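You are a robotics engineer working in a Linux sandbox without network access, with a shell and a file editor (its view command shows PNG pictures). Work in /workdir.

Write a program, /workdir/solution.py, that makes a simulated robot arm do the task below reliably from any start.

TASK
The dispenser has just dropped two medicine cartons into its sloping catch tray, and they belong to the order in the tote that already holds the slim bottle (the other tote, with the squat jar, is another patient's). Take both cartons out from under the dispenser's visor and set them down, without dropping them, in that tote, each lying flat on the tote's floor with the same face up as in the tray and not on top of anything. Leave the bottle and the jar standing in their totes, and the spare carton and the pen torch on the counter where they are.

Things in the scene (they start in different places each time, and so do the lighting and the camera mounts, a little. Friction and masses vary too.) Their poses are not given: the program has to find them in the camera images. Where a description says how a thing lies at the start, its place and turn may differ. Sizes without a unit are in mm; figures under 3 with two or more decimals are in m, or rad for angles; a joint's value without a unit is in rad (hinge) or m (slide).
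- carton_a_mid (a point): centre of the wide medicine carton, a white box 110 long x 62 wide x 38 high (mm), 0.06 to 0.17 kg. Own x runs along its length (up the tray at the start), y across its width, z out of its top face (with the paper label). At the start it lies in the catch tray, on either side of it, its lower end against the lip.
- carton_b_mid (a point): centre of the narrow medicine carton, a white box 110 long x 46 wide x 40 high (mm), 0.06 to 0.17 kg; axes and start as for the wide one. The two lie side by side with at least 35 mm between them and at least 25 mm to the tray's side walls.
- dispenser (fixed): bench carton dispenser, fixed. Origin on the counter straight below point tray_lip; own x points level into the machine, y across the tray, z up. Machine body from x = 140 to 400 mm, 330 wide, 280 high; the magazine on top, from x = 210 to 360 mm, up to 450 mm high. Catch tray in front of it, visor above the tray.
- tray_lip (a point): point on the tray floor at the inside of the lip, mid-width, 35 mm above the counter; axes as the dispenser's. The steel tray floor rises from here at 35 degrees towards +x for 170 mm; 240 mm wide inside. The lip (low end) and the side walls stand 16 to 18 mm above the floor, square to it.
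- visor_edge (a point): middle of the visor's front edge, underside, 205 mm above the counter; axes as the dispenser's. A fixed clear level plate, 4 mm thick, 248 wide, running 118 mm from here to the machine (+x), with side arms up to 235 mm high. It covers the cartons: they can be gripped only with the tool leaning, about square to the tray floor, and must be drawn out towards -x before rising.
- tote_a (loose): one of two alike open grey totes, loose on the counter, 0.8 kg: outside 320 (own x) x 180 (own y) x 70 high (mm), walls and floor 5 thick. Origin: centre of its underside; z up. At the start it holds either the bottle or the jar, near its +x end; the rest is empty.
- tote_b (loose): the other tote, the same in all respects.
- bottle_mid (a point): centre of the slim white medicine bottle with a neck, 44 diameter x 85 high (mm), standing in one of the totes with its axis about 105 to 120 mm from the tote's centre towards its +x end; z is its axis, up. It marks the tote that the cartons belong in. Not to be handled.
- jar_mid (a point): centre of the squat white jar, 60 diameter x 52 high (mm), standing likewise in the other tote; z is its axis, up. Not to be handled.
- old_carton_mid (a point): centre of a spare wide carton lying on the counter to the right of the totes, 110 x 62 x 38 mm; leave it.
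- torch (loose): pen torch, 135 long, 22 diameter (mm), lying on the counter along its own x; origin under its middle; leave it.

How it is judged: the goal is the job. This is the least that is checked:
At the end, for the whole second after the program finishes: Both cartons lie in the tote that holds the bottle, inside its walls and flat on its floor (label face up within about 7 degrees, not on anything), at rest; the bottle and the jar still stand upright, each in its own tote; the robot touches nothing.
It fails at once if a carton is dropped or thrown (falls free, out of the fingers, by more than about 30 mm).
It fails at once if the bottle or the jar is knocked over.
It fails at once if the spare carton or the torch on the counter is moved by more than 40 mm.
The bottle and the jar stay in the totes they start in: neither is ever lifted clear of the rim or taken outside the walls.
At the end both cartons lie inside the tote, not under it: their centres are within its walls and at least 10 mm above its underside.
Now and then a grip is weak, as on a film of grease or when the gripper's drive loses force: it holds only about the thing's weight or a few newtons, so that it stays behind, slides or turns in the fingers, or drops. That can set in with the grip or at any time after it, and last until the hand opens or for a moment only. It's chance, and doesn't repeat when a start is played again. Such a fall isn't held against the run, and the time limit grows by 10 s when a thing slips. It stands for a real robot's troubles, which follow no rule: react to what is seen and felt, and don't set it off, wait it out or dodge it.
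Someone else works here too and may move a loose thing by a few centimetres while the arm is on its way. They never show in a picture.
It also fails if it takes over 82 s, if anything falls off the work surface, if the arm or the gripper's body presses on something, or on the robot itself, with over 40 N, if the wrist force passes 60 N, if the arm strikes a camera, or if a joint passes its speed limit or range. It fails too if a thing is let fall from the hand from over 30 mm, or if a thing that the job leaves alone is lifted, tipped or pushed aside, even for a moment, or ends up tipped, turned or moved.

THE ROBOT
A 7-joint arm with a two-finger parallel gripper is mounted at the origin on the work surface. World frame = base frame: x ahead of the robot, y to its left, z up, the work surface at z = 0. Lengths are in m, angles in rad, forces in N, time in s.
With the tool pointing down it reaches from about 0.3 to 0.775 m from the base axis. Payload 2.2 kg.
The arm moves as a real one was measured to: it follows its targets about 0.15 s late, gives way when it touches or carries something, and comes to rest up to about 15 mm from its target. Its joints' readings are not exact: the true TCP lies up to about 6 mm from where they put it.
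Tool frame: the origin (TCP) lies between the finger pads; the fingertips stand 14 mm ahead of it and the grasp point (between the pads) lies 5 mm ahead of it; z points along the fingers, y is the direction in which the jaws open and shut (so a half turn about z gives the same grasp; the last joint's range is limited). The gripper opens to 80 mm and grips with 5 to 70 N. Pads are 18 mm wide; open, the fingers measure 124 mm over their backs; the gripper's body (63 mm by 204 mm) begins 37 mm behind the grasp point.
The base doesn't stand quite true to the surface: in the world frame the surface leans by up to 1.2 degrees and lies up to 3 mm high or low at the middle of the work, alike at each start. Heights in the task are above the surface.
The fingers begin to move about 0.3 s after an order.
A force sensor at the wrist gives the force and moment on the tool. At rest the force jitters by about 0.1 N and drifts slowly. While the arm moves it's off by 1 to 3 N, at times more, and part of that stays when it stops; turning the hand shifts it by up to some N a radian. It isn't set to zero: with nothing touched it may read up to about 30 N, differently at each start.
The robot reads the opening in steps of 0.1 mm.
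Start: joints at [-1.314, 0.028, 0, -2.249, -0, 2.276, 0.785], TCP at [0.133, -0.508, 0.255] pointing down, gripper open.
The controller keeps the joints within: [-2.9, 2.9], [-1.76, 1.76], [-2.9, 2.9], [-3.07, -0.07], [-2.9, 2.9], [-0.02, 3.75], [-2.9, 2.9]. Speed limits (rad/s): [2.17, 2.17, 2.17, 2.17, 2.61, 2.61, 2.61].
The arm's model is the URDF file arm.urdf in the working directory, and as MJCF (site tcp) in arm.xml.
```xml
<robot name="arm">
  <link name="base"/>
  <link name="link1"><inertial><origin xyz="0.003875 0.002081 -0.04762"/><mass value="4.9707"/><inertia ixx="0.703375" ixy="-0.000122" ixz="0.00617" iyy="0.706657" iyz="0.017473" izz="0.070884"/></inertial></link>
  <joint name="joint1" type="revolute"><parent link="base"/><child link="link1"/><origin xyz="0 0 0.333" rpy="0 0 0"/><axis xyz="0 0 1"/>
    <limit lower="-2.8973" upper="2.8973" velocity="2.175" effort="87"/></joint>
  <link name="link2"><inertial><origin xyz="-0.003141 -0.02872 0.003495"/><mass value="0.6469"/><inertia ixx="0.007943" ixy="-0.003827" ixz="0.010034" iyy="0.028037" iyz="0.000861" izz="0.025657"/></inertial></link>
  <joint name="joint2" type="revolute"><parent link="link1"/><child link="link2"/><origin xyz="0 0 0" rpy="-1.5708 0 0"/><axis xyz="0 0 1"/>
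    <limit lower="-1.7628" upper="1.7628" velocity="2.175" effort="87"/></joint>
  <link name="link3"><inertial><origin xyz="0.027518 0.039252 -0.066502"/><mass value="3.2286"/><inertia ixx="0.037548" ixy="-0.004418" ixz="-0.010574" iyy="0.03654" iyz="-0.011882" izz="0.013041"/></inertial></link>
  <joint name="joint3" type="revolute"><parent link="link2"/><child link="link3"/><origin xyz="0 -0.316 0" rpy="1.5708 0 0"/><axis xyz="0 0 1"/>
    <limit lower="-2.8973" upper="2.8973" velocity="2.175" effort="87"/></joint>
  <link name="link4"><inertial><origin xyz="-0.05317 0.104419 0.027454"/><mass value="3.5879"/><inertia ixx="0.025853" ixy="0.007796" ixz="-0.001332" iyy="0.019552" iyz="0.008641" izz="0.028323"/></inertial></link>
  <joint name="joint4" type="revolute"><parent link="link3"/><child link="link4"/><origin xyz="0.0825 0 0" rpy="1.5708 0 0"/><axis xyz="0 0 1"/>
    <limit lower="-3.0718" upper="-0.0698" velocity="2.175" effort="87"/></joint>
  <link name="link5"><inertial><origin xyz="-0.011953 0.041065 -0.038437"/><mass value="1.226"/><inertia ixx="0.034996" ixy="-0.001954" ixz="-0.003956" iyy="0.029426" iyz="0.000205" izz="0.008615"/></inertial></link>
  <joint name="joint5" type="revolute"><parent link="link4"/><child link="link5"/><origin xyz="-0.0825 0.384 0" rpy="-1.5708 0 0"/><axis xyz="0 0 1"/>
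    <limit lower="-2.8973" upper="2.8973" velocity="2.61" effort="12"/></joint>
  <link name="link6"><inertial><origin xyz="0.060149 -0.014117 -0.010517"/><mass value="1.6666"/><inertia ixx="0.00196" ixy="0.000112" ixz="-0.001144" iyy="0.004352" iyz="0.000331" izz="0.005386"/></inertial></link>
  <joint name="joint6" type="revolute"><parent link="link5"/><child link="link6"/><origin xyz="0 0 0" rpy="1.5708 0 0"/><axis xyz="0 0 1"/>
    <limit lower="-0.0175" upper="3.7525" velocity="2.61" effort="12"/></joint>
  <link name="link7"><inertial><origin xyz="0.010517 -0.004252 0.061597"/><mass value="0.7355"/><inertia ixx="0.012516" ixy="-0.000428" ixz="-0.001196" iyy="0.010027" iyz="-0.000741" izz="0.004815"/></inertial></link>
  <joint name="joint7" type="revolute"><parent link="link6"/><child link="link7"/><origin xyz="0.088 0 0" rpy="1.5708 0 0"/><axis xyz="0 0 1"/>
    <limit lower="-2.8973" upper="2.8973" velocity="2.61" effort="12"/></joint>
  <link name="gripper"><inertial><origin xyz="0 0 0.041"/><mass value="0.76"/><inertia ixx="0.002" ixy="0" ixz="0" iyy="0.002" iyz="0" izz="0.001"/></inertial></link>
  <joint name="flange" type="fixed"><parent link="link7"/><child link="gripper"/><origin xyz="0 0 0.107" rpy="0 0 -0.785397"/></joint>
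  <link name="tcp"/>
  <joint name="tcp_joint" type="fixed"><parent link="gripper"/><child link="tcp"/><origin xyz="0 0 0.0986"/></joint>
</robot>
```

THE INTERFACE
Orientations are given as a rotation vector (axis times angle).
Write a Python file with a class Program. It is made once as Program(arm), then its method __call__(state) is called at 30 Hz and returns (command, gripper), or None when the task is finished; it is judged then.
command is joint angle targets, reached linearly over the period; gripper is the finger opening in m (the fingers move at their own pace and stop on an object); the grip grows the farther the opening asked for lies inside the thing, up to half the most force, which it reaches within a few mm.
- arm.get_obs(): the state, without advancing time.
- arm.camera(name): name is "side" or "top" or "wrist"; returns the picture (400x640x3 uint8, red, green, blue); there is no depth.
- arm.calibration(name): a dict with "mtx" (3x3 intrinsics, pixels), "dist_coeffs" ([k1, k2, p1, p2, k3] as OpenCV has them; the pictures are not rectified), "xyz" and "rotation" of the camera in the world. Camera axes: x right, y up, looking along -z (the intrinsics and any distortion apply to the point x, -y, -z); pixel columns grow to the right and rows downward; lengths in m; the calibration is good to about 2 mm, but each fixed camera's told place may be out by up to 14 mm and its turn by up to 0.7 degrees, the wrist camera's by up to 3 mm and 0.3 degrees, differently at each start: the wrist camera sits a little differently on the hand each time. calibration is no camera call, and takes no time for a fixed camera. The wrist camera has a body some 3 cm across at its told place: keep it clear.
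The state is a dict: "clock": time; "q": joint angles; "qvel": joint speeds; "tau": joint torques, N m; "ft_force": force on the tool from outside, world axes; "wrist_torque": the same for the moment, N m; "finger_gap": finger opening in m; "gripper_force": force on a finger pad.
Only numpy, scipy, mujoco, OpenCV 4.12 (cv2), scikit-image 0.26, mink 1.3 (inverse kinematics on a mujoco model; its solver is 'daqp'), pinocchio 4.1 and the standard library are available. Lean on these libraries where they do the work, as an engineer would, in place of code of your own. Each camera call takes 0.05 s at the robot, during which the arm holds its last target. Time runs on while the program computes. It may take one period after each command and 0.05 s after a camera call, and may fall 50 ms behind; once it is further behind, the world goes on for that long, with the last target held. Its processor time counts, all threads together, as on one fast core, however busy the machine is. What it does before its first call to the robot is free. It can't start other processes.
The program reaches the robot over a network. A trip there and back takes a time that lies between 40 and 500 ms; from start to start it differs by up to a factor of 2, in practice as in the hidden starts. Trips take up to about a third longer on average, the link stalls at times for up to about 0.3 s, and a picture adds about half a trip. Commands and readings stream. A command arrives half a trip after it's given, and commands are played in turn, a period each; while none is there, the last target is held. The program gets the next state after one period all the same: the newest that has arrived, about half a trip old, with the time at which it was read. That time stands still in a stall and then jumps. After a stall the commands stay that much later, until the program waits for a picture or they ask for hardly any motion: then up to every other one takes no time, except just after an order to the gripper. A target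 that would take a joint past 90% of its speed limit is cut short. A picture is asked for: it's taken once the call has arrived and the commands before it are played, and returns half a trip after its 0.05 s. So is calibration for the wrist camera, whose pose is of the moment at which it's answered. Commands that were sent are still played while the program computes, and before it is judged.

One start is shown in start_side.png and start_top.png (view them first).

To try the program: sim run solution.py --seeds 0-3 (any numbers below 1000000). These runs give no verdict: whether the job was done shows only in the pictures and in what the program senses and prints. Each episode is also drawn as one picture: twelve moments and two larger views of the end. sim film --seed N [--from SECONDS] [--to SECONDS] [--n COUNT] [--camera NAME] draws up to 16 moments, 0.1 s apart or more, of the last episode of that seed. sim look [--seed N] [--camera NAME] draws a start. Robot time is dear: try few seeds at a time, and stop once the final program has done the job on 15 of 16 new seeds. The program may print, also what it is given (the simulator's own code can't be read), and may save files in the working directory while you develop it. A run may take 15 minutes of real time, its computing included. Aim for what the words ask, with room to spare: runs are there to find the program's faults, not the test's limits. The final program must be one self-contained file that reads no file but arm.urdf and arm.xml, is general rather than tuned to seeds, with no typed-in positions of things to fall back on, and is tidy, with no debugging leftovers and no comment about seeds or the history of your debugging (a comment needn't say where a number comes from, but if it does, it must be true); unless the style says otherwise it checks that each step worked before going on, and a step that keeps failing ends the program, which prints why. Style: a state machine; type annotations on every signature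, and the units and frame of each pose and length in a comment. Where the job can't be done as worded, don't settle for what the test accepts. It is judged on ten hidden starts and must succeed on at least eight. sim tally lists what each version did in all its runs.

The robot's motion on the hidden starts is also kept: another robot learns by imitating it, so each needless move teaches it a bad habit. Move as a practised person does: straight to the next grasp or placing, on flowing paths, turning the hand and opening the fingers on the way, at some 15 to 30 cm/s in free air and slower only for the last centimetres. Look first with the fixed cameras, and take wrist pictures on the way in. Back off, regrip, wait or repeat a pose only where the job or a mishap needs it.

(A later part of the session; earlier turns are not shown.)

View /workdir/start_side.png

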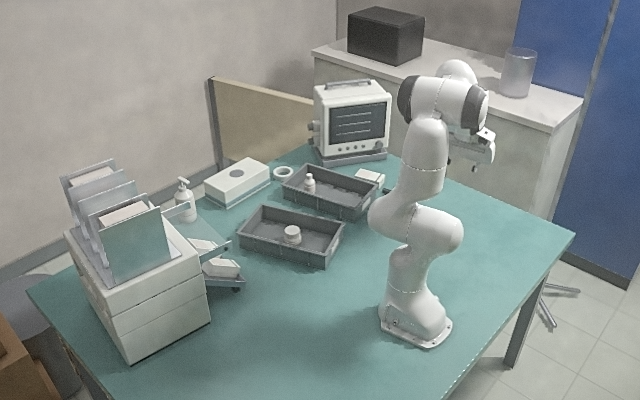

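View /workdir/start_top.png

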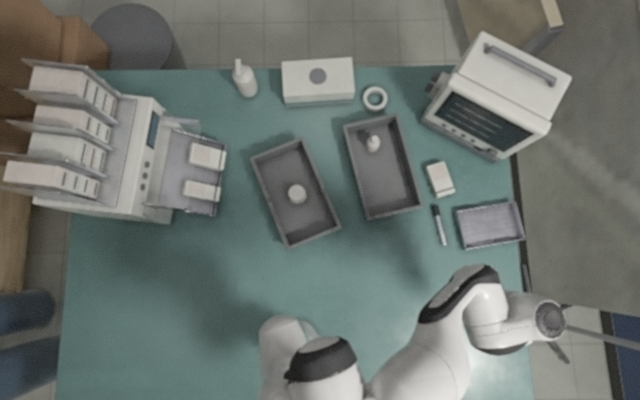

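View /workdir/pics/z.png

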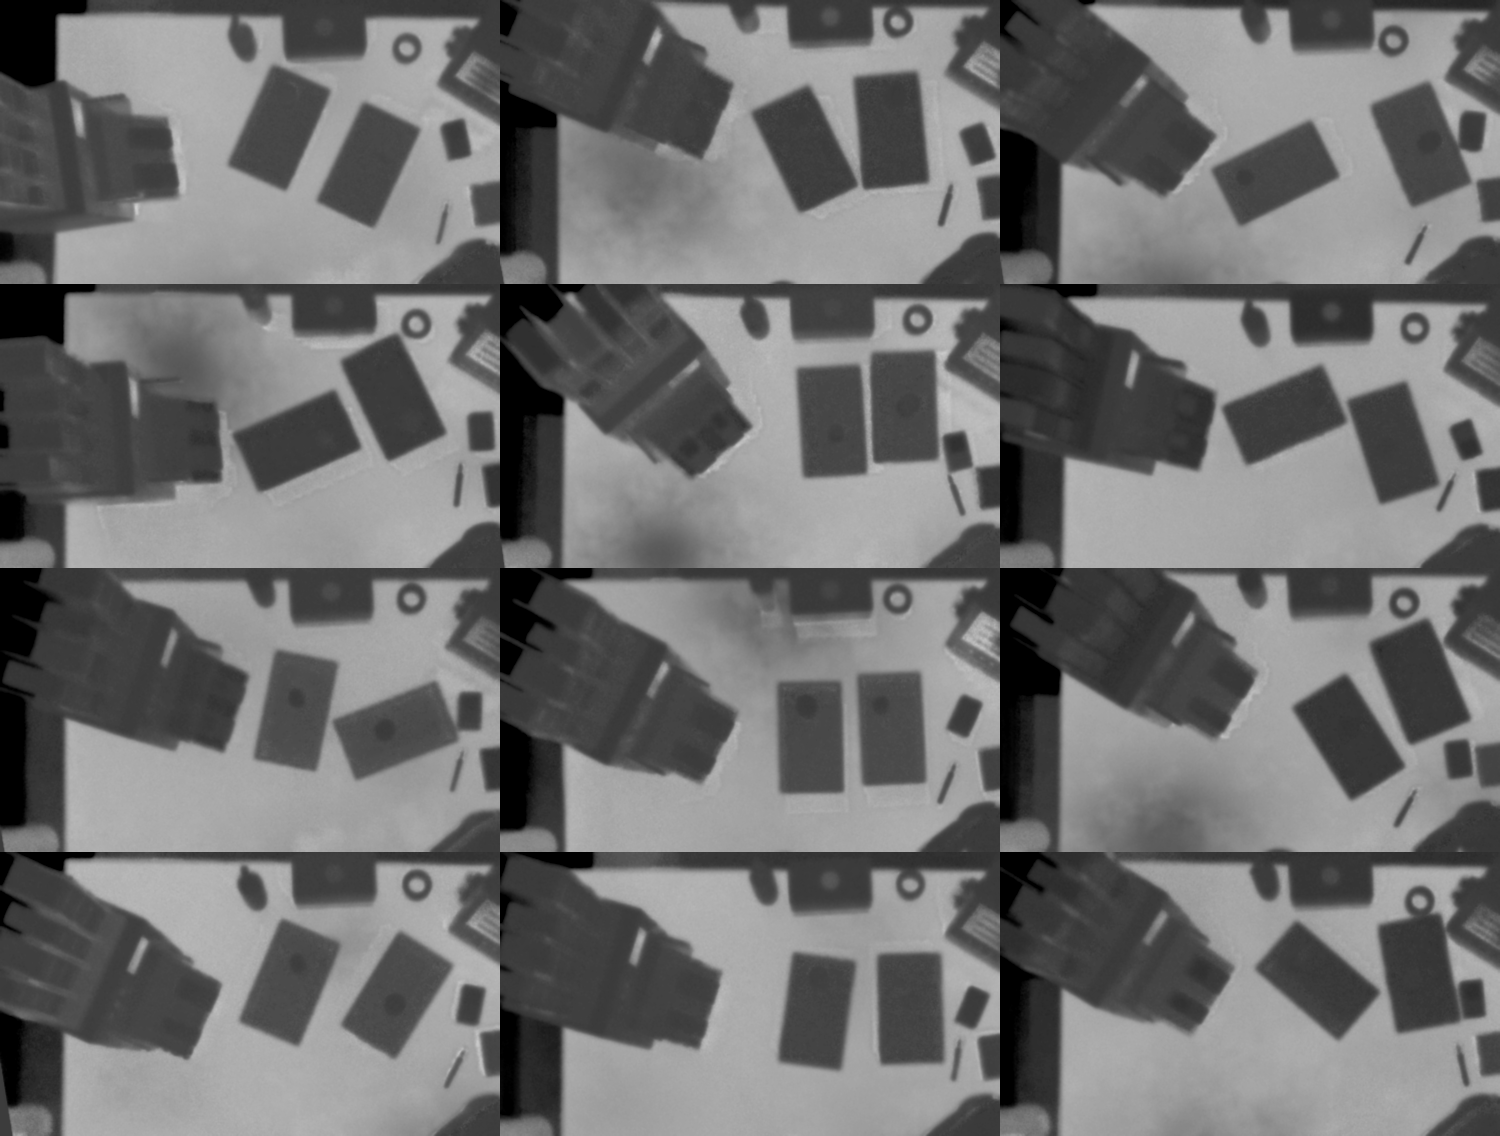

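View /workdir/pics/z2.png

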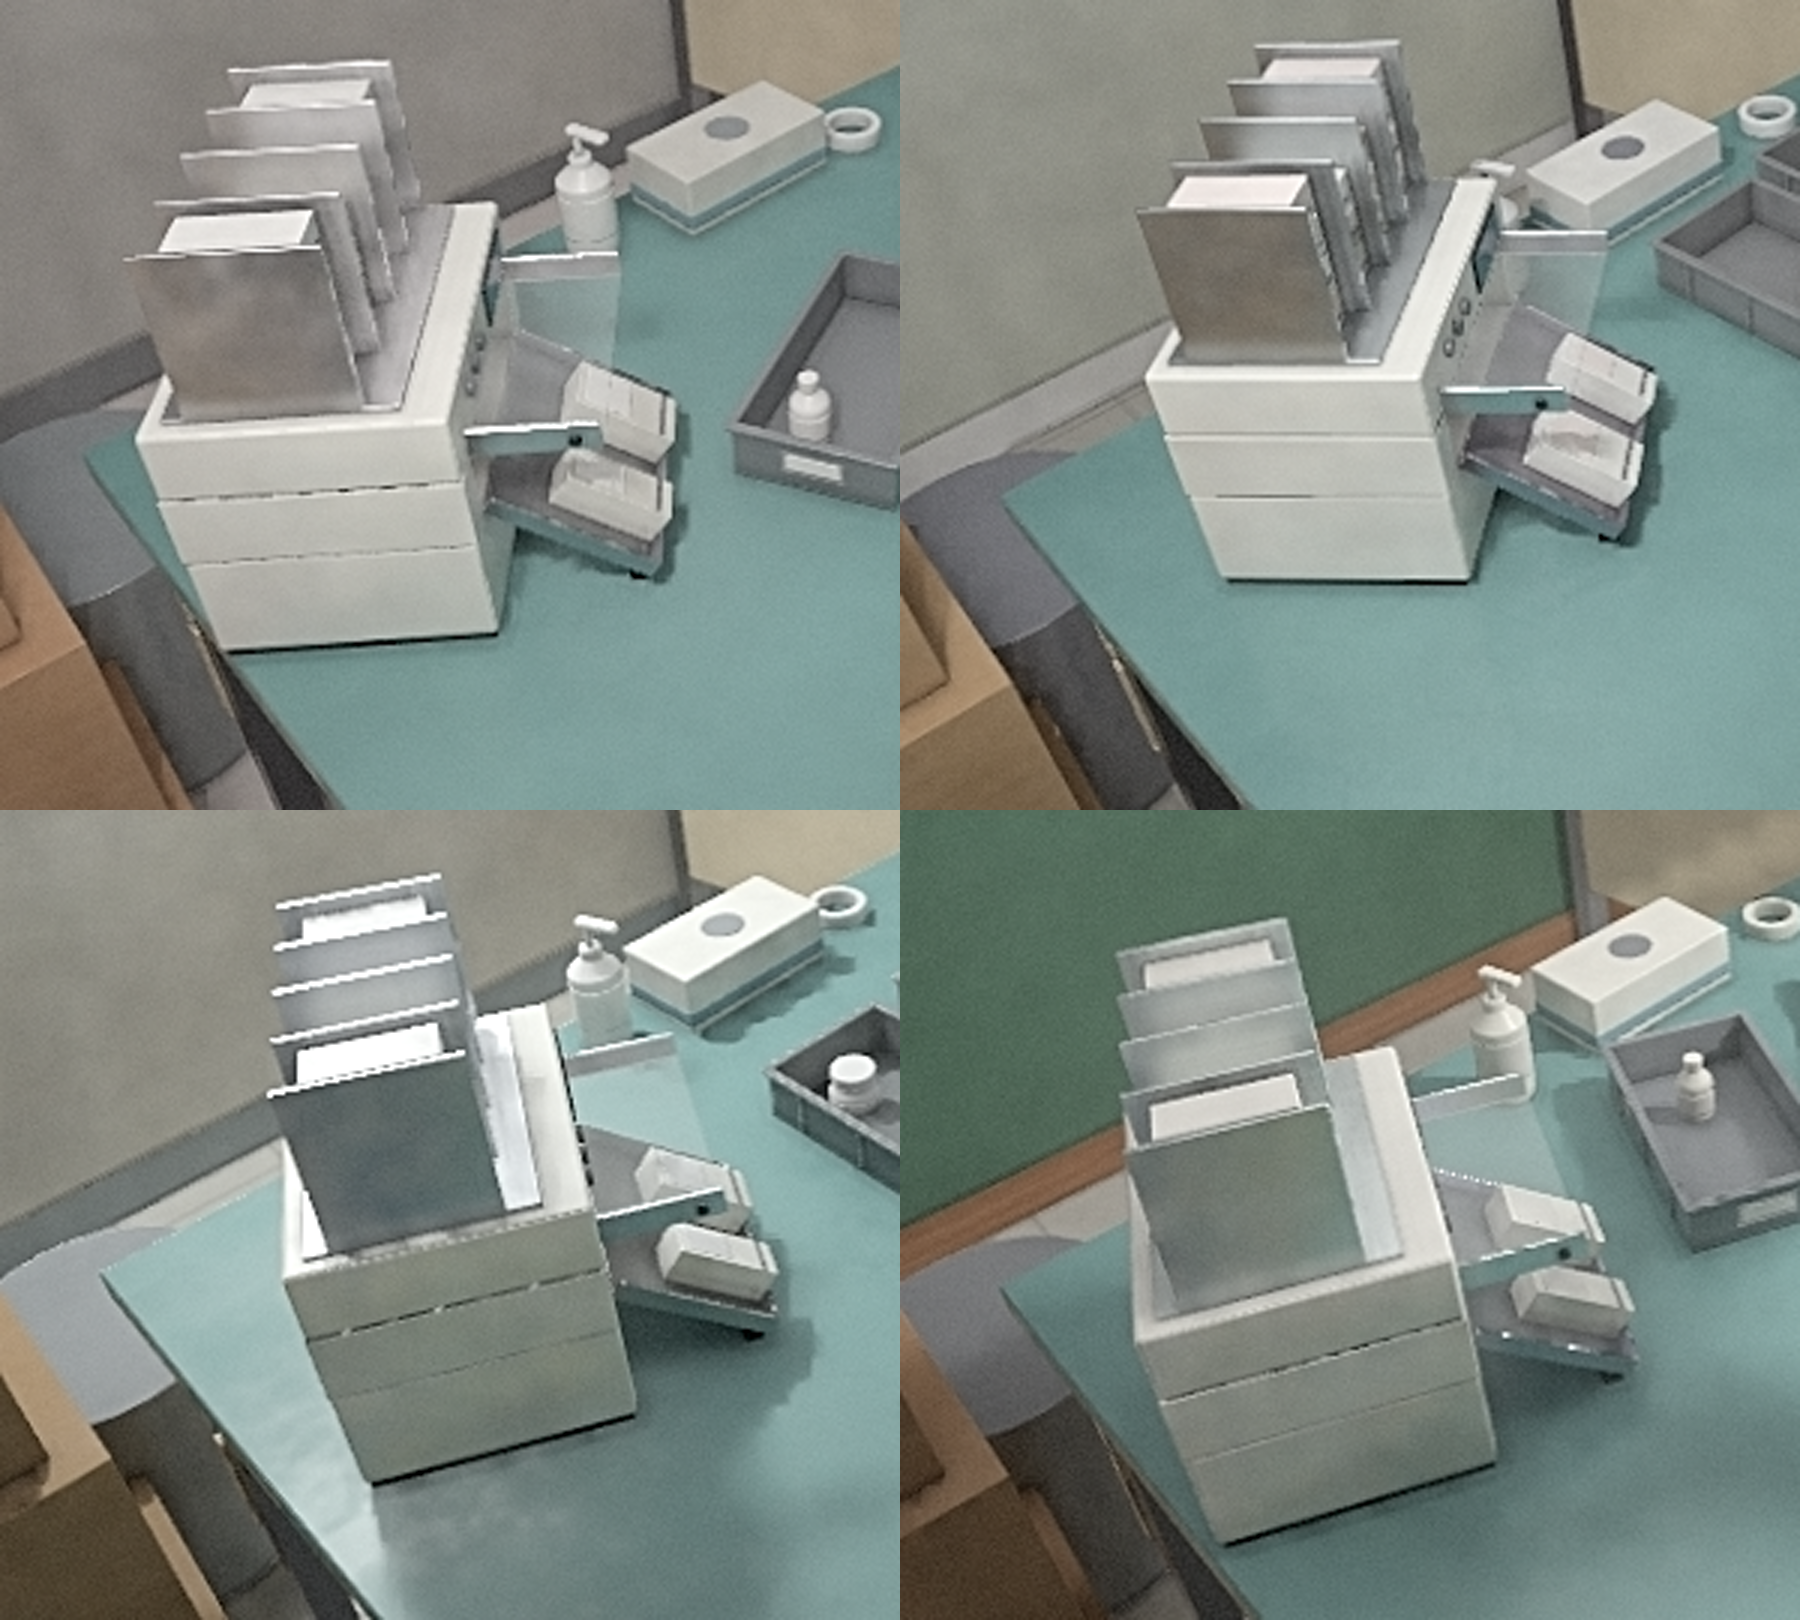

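```bash
cd /workdir; cat > dev/coarse.py <<'E'
from common import *
import time
RES=.006
def tealmap(im):
    f=cv2.GaussianBlur(im.astype('f'),(0,0),.8); return (f[...,1]-f[...,0])/(f[...,1]+10)
def search(t,rects,yaws,n):
    g=(np.arange(2*n+1)-n)*RES
    X,Y=np.meshgrid(g,g,indexing='ij')
    tp=cv2.copyMakeBorder(t,n,n,n,n,cv2.BORDER_CONSTANT,value=0)
    out=[]
    for a in yaws:
        x=np.cos(a)*X+np.sin(a)*Y;y=np.abs(-np.sin(a)*X+np.cos(a)*Y)
        k=np.zeros_like(X)
        for x0,x1,y0,y1,w in rects:
            m=(x>x0)&(x<x1)&(y>y0)&(y<y1);k+=m*w/m.sum()
        out.append(cv2.matchTemplate(tp,k.astype('f'),cv2.TM_CCORR))
    return np.array(out)
def coarse(im,cal):
    xs=np.arange(.05,.95,RES);ys=np.arange(-.75,.85,RES)
    X,Y=np.meshgrid(xs,ys,indexing='ij')
    uv=proj(cal,np.stack([X,Y,0*X+.06],-1)).astype('f')
    t=cv2.remap(tealmap(im),uv[...,0],uv[...,1],cv2.INTER_LINEAR)
    t=np.clip(t/np.percentile(t,75),0.15,.8)
    yaws=np.radians(np.arange(0,180,4))
    s=search(t,[(-.155,.155,0,.085,-.5),(-.155,.155,.07,.085,-.25),(.14,.155,0,.085,-.125),(-.155,-.14,0,.085,-.125),(-.16,.16,.095,.11,.5),(.165,.18,0,.09,.25),(-.18,-.165,0,.09,.25)],yaws,35)
    res=[]
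    for i in range(3):
        a,r,c=np.unravel_index(s.argmax(),s.shape);res.append((xs[r],ys[c],yaws[a],s.max()))
        s[:,np.hypot(X-xs[r],Y-ys[c])<.16]=-1
    for x,y,a,_ in res[:2]:
        t[(abs((X-x)*np.cos(a)+(Y-y)*np.sin(a))<.168)&(abs(-(X-x)*np.sin(a)+(Y-y)*np.cos(a))<.098)]=.8
    yaws=np.radians(np.arange(-180,180,4))
    s=search(t,[(-.008,.03,0,.115,-.3),(0,.07,.09,.118,-.3),(.07,.3,0,.12,-.4),(-.05,-.022,0,.12,.5),(-.01,.06,.135,.16,.5)],yaws,55)
    a,r,c=np.unravel_index(s.argmax(),s.shape)
    return res,(xs[r],ys[c],yaws[a],s.max())
if __name__=='__main__':
  o=[]
  for d in starts():
    t0=time.time();totes,disp=coarse(d['top'],d['top_cal']);print(time.time()-t0,np.array(totes)[:,3],np.array(disp))
    im=cv2.resize(d['top'][30:300,0:450,::-1],None,fx=1.5,fy=1.5)
    def dr(P,p):
        Q=np.array(P)@R.from_euler('z',p[2]).as_matrix().T+[p[0],p[1],0]
        cv2.polylines(im,[((proj(d['top_cal'],Q)-[0,30]+.5)*1.5*16-8).astype('i')],True,(0,0,255),1,cv2.LINE_AA,4)
    for t in totes[:2]:dr([(.16,.09,.07),(-.16,.09,.07),(-.16,-.09,.07),(.16,-.09,.07)],t)
    dr([(-.012,.123,.049),(.13,.123,.146),(.13,-.123,.146),(-.012,-.123,.049)],disp)
    dr([(.14,.165,.28),(.4,.165,.28),(.4,-.165,.28),(.14,-.165,.28)],disp)
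    o.append(im)
  cv2.imwrite('pics/z.png',tile(o,3))
E
python3 dev/coarse.py
```

View /workdir/pics/z.png

```text
0.17629337310791016 [0.5627 0.549  0.313 ] [ 0.788  -0.078   0.0698  0.6685]
0.1571364402770996 [0.4873 0.4699 0.3371] [ 0.83   -0.09    0.0698  0.6815]
0.15138697624206543 [0.5279 0.5176 0.3275] [0.458  0.342  0.9076 0.6371]
0.1522526741027832 [0.4758 0.4524 0.2752] [ 0.818  -0.102   0.      0.6817]
0.1504197120666504 [0.5791 0.5555 0.3192] [ 0.806  -0.096   0.      0.6739]
0.15430712699890137 [0.5664 0.5572 0.333 ] [ 0.788  -0.096   0.0698  0.6791]
0.15628385543823242 [0.5124 0.49   0.3399] [ 0.806  -0.096   0.0698  0.6756]
0.15615034103393555 [0.5298 0.4926 0.3057] [0.416  0.252  1.117  0.6367]
0.15841197967529297 [0.5384 0.4767 0.3149] [ 0.824  -0.09    0.0698  0.6843]
0.15641212463378906 [0.5269 0.5067 0.3116] [ 0.806  -0.102   0.0698  0.6759]
0.1689136028289795 [0.5628 0.5566 0.3172] [ 0.788  -0.096   0.0698  0.6668]
0.1654040813446045 [0.5317 0.4455 0.2915] [ 0.8    -0.096   0.      0.6732]
```

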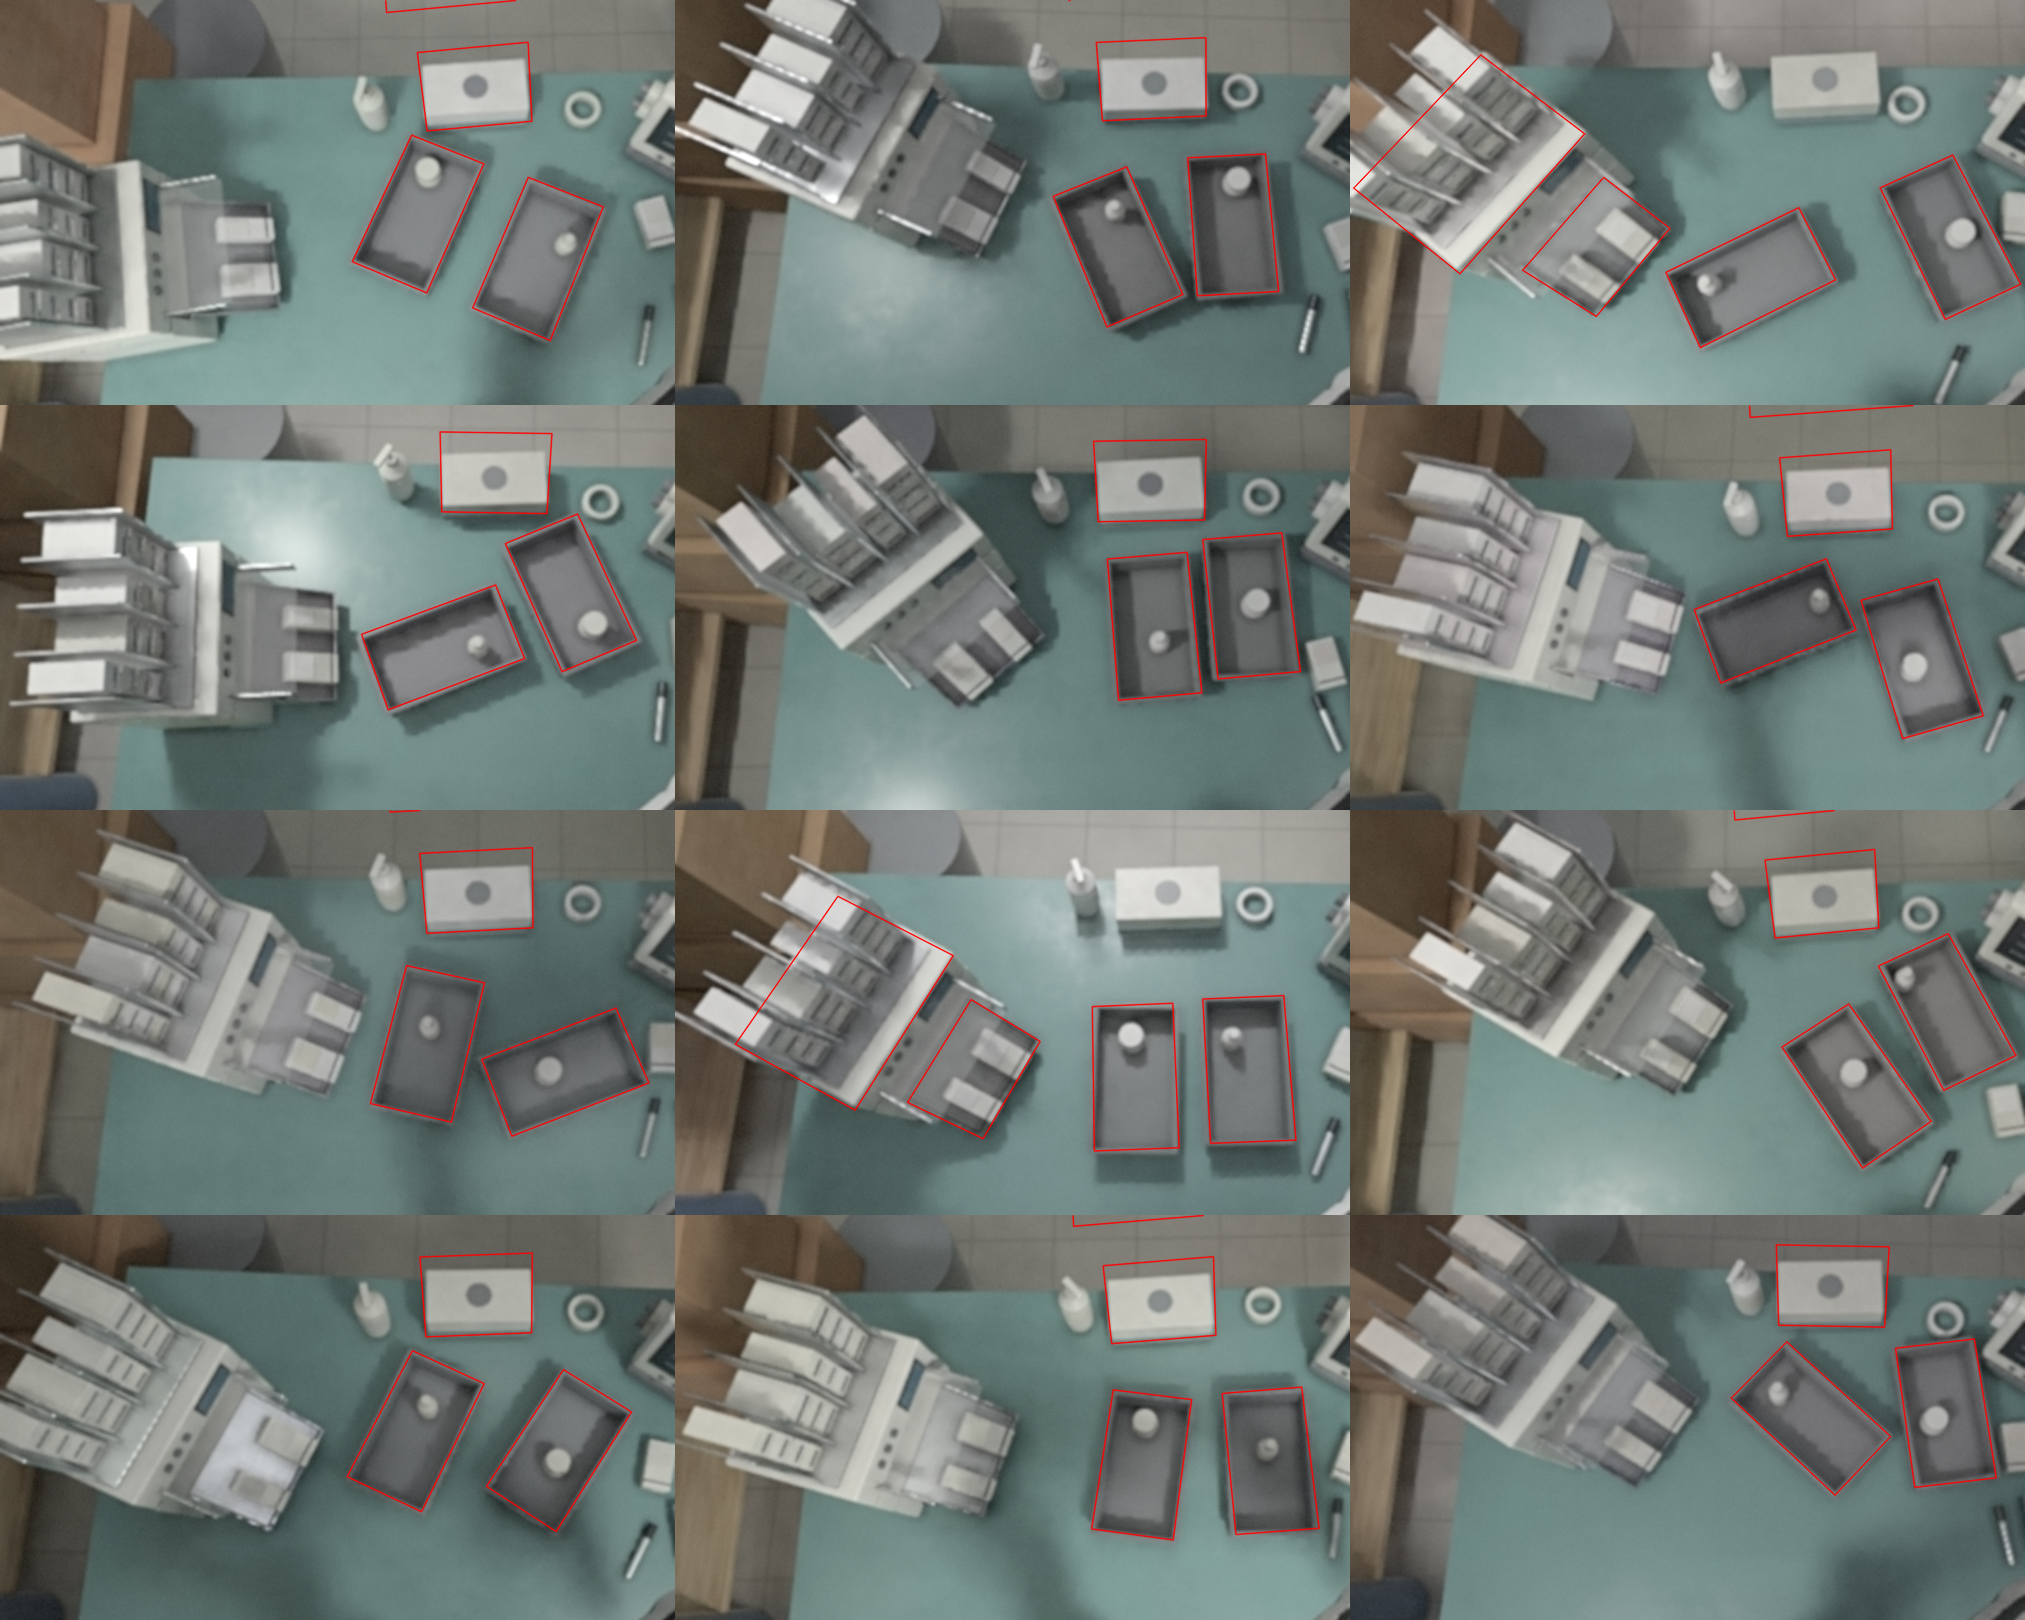

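```bash
cd /workdir; sed -i 's|    a,r,c=np.unravel_index(s.argmax(),s.shape)$|    s[:,np.hypot(X,Y)>.72]=-1;a,r,c=np.unravel_index(s.argmax(),s.shape)|' dev/coarse.py; python3 dev/coarse.py
cat > dev/scout.py <<'E'
import sys; sys.path.insert(0,'/workdir/dev')
from common import *
from coarse import coarse
import mujoco, mink, time
m=mujoco.MjModel.from_xml_path('/workdir/arm.xml')
cfg=mink.Configuration(m);ft=mink.FrameTask('tcp','site',1.,.3);lim=[mink.ConfigurationLimit(m,min_distance_from_limits=.1)]
def ik(P,Rm,q,oc=.3):
    cfg.update(np.array(q));ft.set_orientation_cost(oc);ft.set_target(mink.SE3.from_rotation_and_translation(mink.SO3.from_matrix(Rm),np.array(P)))
    for i in range(30):
        v=mink.solve_ik(cfg,[ft],1.,'daqp',damping=1e-4,limits=lim);v*=min(1,.4/max(abs(v).max(),1e-9));cfg.integrate_inplace(v,1.)
        if abs(v).max()<1e-5:break
    return cfg.q.copy()
class Program:
    def __init__(s,arm): s.arm=arm;s.g=s.run();s.log=[];s.pics=[]
    def __call__(s,st):
        s.st=st;q=next(s.g,None)
        if q is None:
            pickle.dump((s.log,s.pics),open('/workdir/data/scout_%d.pkl'%time.time_ns(),'wb'));return None
        s.q=q;s.log.append((st,q));return q,.08
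    def pic(s,c):
        im=s.arm.camera(c);st=s.arm.get_obs();cal=s.arm.calibration(c);s.pics.append((c,im,cal,st));return im,cal
    def go(s,q,T,w=25):
        q0=s.q
        for t in np.linspace(0,1,int(T*30)): yield q0+(q-q0)*(10*t**3-15*t**4+6*t**5)
        for i in range(w): yield q
    def run(s):
        s.q=s.st['q'];totes,d=coarse(*s.pic('top'));s.pic('wrist');print(totes,d)
        Rs=R.from_euler('ZY',[d[2],-np.radians(35)]).as_matrix();T=Rs@np.diag([-1,1,-1]);O=np.array([d[0],d[1],.035])
        t=max(totes[:2],key=lambda t:t[1]);a=(t[2]+np.pi/2)%np.pi-np.pi/2
        q=ik([t[0],t[1],.25],R.from_euler('z',a).as_matrix()@np.diag([1,-1,-1]),[0,0,0,-2.2,0,2.2,.8])
        yield from s.go(q,3);s.pic('wrist')
        q=ik(O+Rs@[.02,0,.2],T,[.5,.4,.1,-2.2,1.4,2.8,1.8]);print(q)
        yield from s.go(q,3);s.pic('wrist')
        q=ik(O+Rs@[.035,.05,.14],T,q);print(q)
        yield from s.go(q,1);s.pic('wrist');s.pic('side');s.pic('top')
        q=ik(O+Rs@[.035,-.05,.11],T,q);print(q)
        yield from s.go(q,1);s.pic('wrist')
E
sim run dev/scout.py --seeds 0-3
```

```text
0.17811822891235352 [0.5627 0.549  0.313 ] [0.482  0.396  1.7453 0.6217]
0.15224146842956543 [0.4873 0.4699 0.3371] [0.596  0.258  1.1868 0.6248]
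0.15269780158996582 [0.5279 0.5176 0.3275] [0.458  0.342  0.9076 0.6371]
0.15952372550964355 [0.4758 0.4524 0.2752] [ 0.2    -0.522  -2.9322  0.5603]
0.16423702239990234 [0.5791 0.5555 0.3192] [0.452  0.246  0.7679 0.6353]
0.1660757064819336 [0.5664 0.5572 0.333 ] [0.518  0.288  1.3963 0.6422]
0.1650083065032959 [0.5124 0.49   0.3399] [0.524  0.204  1.2566 0.6444]
0.1657111644744873 [0.5298 0.4926 0.3057] [0.416  0.252  1.117  0.6367]
0.16936302185058594 [0.5384 0.4767 0.3149] [0.542  0.204  1.0472 0.629 ]
0.17261052131652832 [0.5269 0.5067 0.3116] [0.446  0.3    1.117  0.6402]
0.1662137508392334 [0.5628 0.5566 0.3172] [0.482  0.282  1.3265 0.6372]
0.16791439056396484 [0.5317 0.4455 0.2915] [0.512  0.276  0.9774 0.627 ]
seed 0: ran (14.35 s, 0.19 s of it while the program computed)
  peaks (forces smoothed over 0.04 s; joint_speed as a share of its limit): {'wrist_N': 1.41, 'joint_speed': 0.39}
  printed:
    [(np.float64(0.4339999999999999), np.float64(0.07200000000000073), np.float64(2.0245819323134224), np.float32(0.5279139)), (np.float64(0.5179999999999999), np.float64(-0.35999999999999965), np.float64(0.4188790204786391), np.float32(0.51762587)), (np.float64(0.4819999999999999), np.float64(0.42000000000000104), np.float64(2.3736477827122884), np.float32(0.32746273))] (np.float64(0.4579999999999999), np.float64(0.34200000000000097), np.float64(0.9075712110370514), np.float32(0.63713133))
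    [ 0.5448 -0.0619  0.1803 -2.5963  1.5488  3.028   2.2343]
    [ 0.6402  0.1643  0.2144 -2.3729  2.035   3.1378  1.8264]
    [ 0.4729  0.2898  0.1687 -2.2855  1.7372  3.0246  1.9363]
seed 1: ran (14.38 s, 0.19 s of it while the program computed)
  peaks (forces smoothed over 0.04 s; joint_speed as a share of its limit): {'wrist_N': 1.54, 'joint_speed': 0.4}
  printed:
    [(np.float64(0.4579999999999999), np.float64(-0.20399999999999952), np.float64(2.722713633111154), np.float32(0.56271446)), (np.float64(0.566), np.float64(0.06000000000000072), np.float64(2.722713633111154), np.float32(0.5490227)), (np.float64(0.5119999999999999), np.float64(0.4800000000000011), np.float64(0.13962634015954636), np.float32(0.31299287))] (np.float64(0.4819999999999999), np.float64(0.396000000000001), np.float64(1.7453292519943295), np.float32(0.62172055))
    [ 0.4374  0.2348 -0.0137 -2.1509  0.8843  2.3349  1.9573]
    [ 0.5016  0.2352  0.0621 -2.273   1.0253  2.489   1.8956]
    [ 0.4869  0.5165  0.0307 -1.9073  0.9222  2.4166  1.9796]
seed 2: ran (14.38 s, 0.18 s of it while the program computed)
  peaks (forces smoothed over 0.04 s; joint_speed as a share of its limit): {'wrist_N': 1.2, 'joint_speed': 0.42}
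  printed:
    [(np.float64(0.5599999999999999), np.float64(-0.2699999999999996), np.float64(0.06981317007977318), np.float32(0.4873141)), (np.float64(0.5059999999999999), np.float64(-0.011999999999999345), np.float64(0.4188790204786391), np.float32(0.46989956)), (np.float64(0.6499999999999999), np.float64(0.31800000000000095), np.float64(2.792526803190927), np.float32(0.3370608))] (np.float64(0.5959999999999999), np.float64(0.2580000000000009), np.float64(1.1868238913561442), np.float32(0.62481403))
    [ 0.3434  0.1931 -0.1138 -2.2369  1.0506  2.5471  2.1119]
    [ 0.412   0.2564 -0.0228 -2.2635  1.2242  2.6847  2.044 ]
    [ 0.3505  0.5074 -0.0813 -1.943   1.1114  2.5713  2.0965]
seed 3: ran (14.0 s, 0.18 s of it while the program computed)
  peaks (forces smoothed over 0.04 s; joint_speed as a share of its limit): {'wrist_N': 1.1, 'joint_speed': 0.64}
  printed:
    [(np.float64(0.6139999999999999), np.float64(-0.2759999999999996), np.float64(0.4188790204786391), np.float32(0.47577)), (np.float64(0.4819999999999999), np.float64(0.0060000000000006715), np.float64(1.9547687622336491), np.float32(0.45240062)), (np.float64(0.5179999999999999), np.float64(0.33000000000000096), np.float64(0.06981317007977318), np.float32(0.27516615))] (np.float64(0.19999999999999996), np.float64(-0.5219999999999998), np.float64(-2.9321531433504737), np.float32(0.5602591))
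    [ 0.1821  0.9829 -1.2993 -1.8631  0.3828  1.9566 -0.6622]
    [-0.0209  1.0552 -1.2023 -1.7732  0.4166  2.0407 -0.7166]
    [ 0.2586  0.9685 -1.2672 -2.172   0.4401  2.2065 -0.7046]
seed 0 drawn, picture: /workdir/pics/film_16_0.png
seed 1 drawn, picture: /workdir/pics/film_16_1.png
seed 2 drawn, picture: /workdir/pics/film_16_2.png
seed 3 drawn, picture: /workdir/pics/film_16_3.png
4 run
```

```bash
cd /workdir; cat > dev/z.py <<'E'
from common import *
from kin import fk
S=[pickle.load(open(f,'rb')) for f in sorted(glob.glob('data/scout_*.pkl'))]
o=[]
for log,pics in S:
    w=[p for p in pics if p[0]=='wrist']
    if log[-1][1][6]>0:o+=[p[1][:,:,::-1] for p in w[1:]]
    for c,im,cal,st in w:
        p,Rt=fk(st['q']);print(Rt.T@(cal['xyz']-p),R.from_matrix(Rt.T@R.from_rotvec(cal['rotation']).as_matrix()).as_rotvec())
    for i in (105,114,220,229,275,284,339):
        st,q=log[i];print(i,round(st['clock'],2),(st['q']-q)*1000,(fk(st['q'])[0]-fk(q)[0])*1000,st['ft_force'])
cv2.imwrite('pics/z.png',tile([o[j*4+i] for i in range(4) for j in range(3)],3))
try:
  import matplotlib;print('mpl')
except Exception as e:print(e)
E
python3 dev/z.py
```

View /workdir/pics/z.png

```text
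[ 0.0799 -0.0026 -0.0787] [2.0169 2.0162 0.3799]
[ 0.0799 -0.0027 -0.0787] [2.0169 2.0162 0.3799]
[ 0.0799 -0.0027 -0.0787] [2.0169 2.0161 0.3799]
[ 0.0799 -0.0027 -0.0787] [2.0169 2.0161 0.3799]
[ 0.0799 -0.0027 -0.0787] [2.0169 2.0161 0.3799]
105 4.02 [-14.982   23.0961  15.3762  23.9006   0.2804 -24.9597  18.0513] [ 2.4782  0.1507 -3.6549] [ -1.3805  -3.2337 -19.229 ]
114 4.31 [-14.8728  23.0794  15.3187  23.9198   0.3354 -24.9367  18.0184] [ 2.4929  0.1821 -3.6363] [ -1.2404  -3.3052 -19.0407]
220 8.07 [-19.2753  -7.0523  12.8709 -11.0469 -17.8279 -21.637  -15.7467] [-6.3632 -1.3604 -2.1722] [ -1.1972  -5.8103 -20.0229]
229 8.37 [-19.3269  -7.0664  12.9286 -11.0505 -17.7701 -21.5671 -15.602 ] [-6.3521 -1.3653 -2.1615] [ -1.1933  -5.829  -20.0848]
275 10.13 [  0.4144   7.2208  -6.1833   5.8238 -27.2827 -24.6824  32.4414] [-1.1186  1.1885 -2.8289] [ -1.1774  -5.9392 -20.214 ]
284 10.43 [  0.4011   7.2304  -6.2191   5.8301 -27.248  -24.6738  32.4547] [-1.1042  1.1611 -2.8313] [ -1.1875  -5.8724 -20.259 ]
339 12.78 [  3.226    1.3532   4.126  -10.4382  18.7765  29.9717 -20.029 ] [-1.2465 -1.3284 -3.8629] [ -1.0463  -5.9157 -19.9532]
[ 0.0799 -0.0027 -0.0787] [2.0169 2.0161 0.3798]
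[ 0.0799 -0.0027 -0.0787] [2.0169 2.0161 0.3799]
[ 0.0799 -0.0027 -0.0787] [2.0169 2.0161 0.3799]
[ 0.0799 -0.0027 -0.0787] [2.0169 2.0161 0.3799]
[ 0.0799 -0.0027 -0.0787] [2.0169 2.0161 0.3799]
105 4.03 [ -4.6352  23.603    0.7068  22.5865 -18.2285 -31.0862 -16.153 ] [ 1.2558 -2.5905 -3.4277] [  5.4277  13.5203 -22.9338]
114 4.33 [ -4.6387  23.6306   0.7127  22.592  -18.2175 -31.102  -16.1335] [ 1.252  -2.5886 -3.4388] [  5.5411  13.5653 -23.0067]
220 8.08 [ -8.4979   1.5259  -6.0079  -0.1092 -13.1654 -31.8769 -18.84  ] [ 0.3029  0.3701 -2.0866] [ 10.8505  10.4955 -19.8859]
229 8.38 [ -8.5124   1.5254  -5.9965  -0.1151 -13.1706 -31.8858 -18.7354] [ 0.3009  0.3689 -2.0891] [ 10.8186  10.4792 -20.0033]
275 10.12 [ -2.3038  -3.7709  -4.3442 -15.8559 -28.96   -29.6451  34.9459] [-1.9833 -0.6135 -3.1653] [ 10.4059  10.0342 -19.7579]
284 10.43 [ -2.2946  -3.7578  -4.3758 -15.8933 -28.7044 -29.615   34.9084] [-2.0043 -0.6487 -3.196 ] [ 10.4935   9.8963 -19.5856]
339 12.78 [  2.8781   4.1556  -0.8143  -1.6366  22.8126  17.7388 -32.3084] [-1.8016 -4.053  -3.2618] [ 10.286   10.3813 -19.8233]
[ 0.0799 -0.0027 -0.0787] [2.0169 2.0162 0.3799]
[ 0.0799 -0.0027 -0.0787] [2.0169 2.0161 0.3799]
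[ 0.0799 -0.0027 -0.0787] [2.0169 2.0161 0.3799]
[ 0.0799 -0.0027 -0.0787] [2.0169 2.0161 0.3799]
[ 0.0799 -0.0027 -0.0787] [2.0169 2.0161 0.3798]
105 3.93 [-14.3255  23.6832  12.6972  24.2484  -2.7321 -31.4575 -21.0963] [ 1.3361 -1.0378 -3.8423] [ 6.0831 -0.1641  0.1334]
114 4.23 [-14.3431  23.6268  12.6806  24.2501  -2.7724 -31.451  -21.0778] [ 1.3432 -1.0583 -3.8138] [ 6.0322 -0.2134  0.1463]
220 7.92 [-10.5768 -29.9178  25.4546 -14.1351 -23.5071  36.7241  31.9504] [-0.2336 -1.6323 -4.5273] [ 4.9035 -0.3025  0.4938]
229 8.23 [-10.5595 -29.9021  25.3867 -14.0934 -23.5357  36.6181  31.8354] [-0.2411 -1.6336 -4.4941] [ 5.0048 -0.1023  0.4085]
275 9.96 [  2.3014  -6.1332   2.3865  -5.114  -14.9265  -8.7929  23.8952] [-2.1418  3.1801  0.1124] [ 4.8088 -0.2888  0.5554]
284 10.26 [  2.2919  -6.1589   2.4155  -5.0903 -14.9473  -8.8188  23.8918] [-2.1283  3.1856  0.1107] [ 4.8736 -0.3314  0.6814]
339 12.47 [ -7.3077  25.0311   5.1883  20.2698 -10.6711 -27.8784  11.9381] [-0.4101 -0.5573 -2.0728] [ 4.9143 -0.2287  0.3609]
[ 0.0799 -0.0027 -0.0787] [2.0169 2.0162 0.3799]
[ 0.0799 -0.0027 -0.0787] [2.0169 2.0161 0.3799]
[ 0.0799 -0.0027 -0.0787] [2.0169 2.0162 0.3799]
[ 0.0799 -0.0027 -0.0787] [2.017  2.0161 0.3799]
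[ 0.0799 -0.0027 -0.0787] [2.0169 2.0161 0.3799]
105 4.02 [-10.1102  -8.6872   9.2035 -22.0146   9.5966  27.0224 -23.3177] [-2.2313  0.3335 -2.2731] [ 3.6157 -9.6259 -6.1414]
114 4.32 [-10.1315  -8.6582   9.2623 -22.0096   9.612   27.0072 -23.3934] [-2.2374  0.3563 -2.2884] [ 3.6317 -9.6642 -6.0819]
220 8.08 [-18.1702   5.7468  12.1832   8.3032 -19.839  -26.4982 -13.6386] [-1.7366 -1.0933 -1.2257] [  2.4684 -13.8906  -8.1303]
229 8.38 [-18.1927   5.7206  12.1655   8.3285 -19.8    -26.497  -13.5691] [-1.711  -1.1051 -1.1983] [  2.457  -13.8297  -8.1377]
275 10.15 [  0.4572  12.0883  -5.8606  11.9533 -27.8211 -25.1142  30.9731] [-0.8718  0.2694 -3.2934] [  1.9348 -13.8938  -8.2757]
284 10.45 [  0.4631  12.0701  -5.8398  11.9169 -27.8071 -25.0575  30.9677] [-0.8805  0.2704 -3.296 ] [  1.9614 -13.8163  -8.2321]
339 12.79 [  6.9579   1.4373   1.9927 -12.8406  20.5552  35.672  -29.0323] [-0.6373  0.3295 -4.4866] [  1.8491 -13.7736  -7.9773]
No module named 'matplotlib'
```

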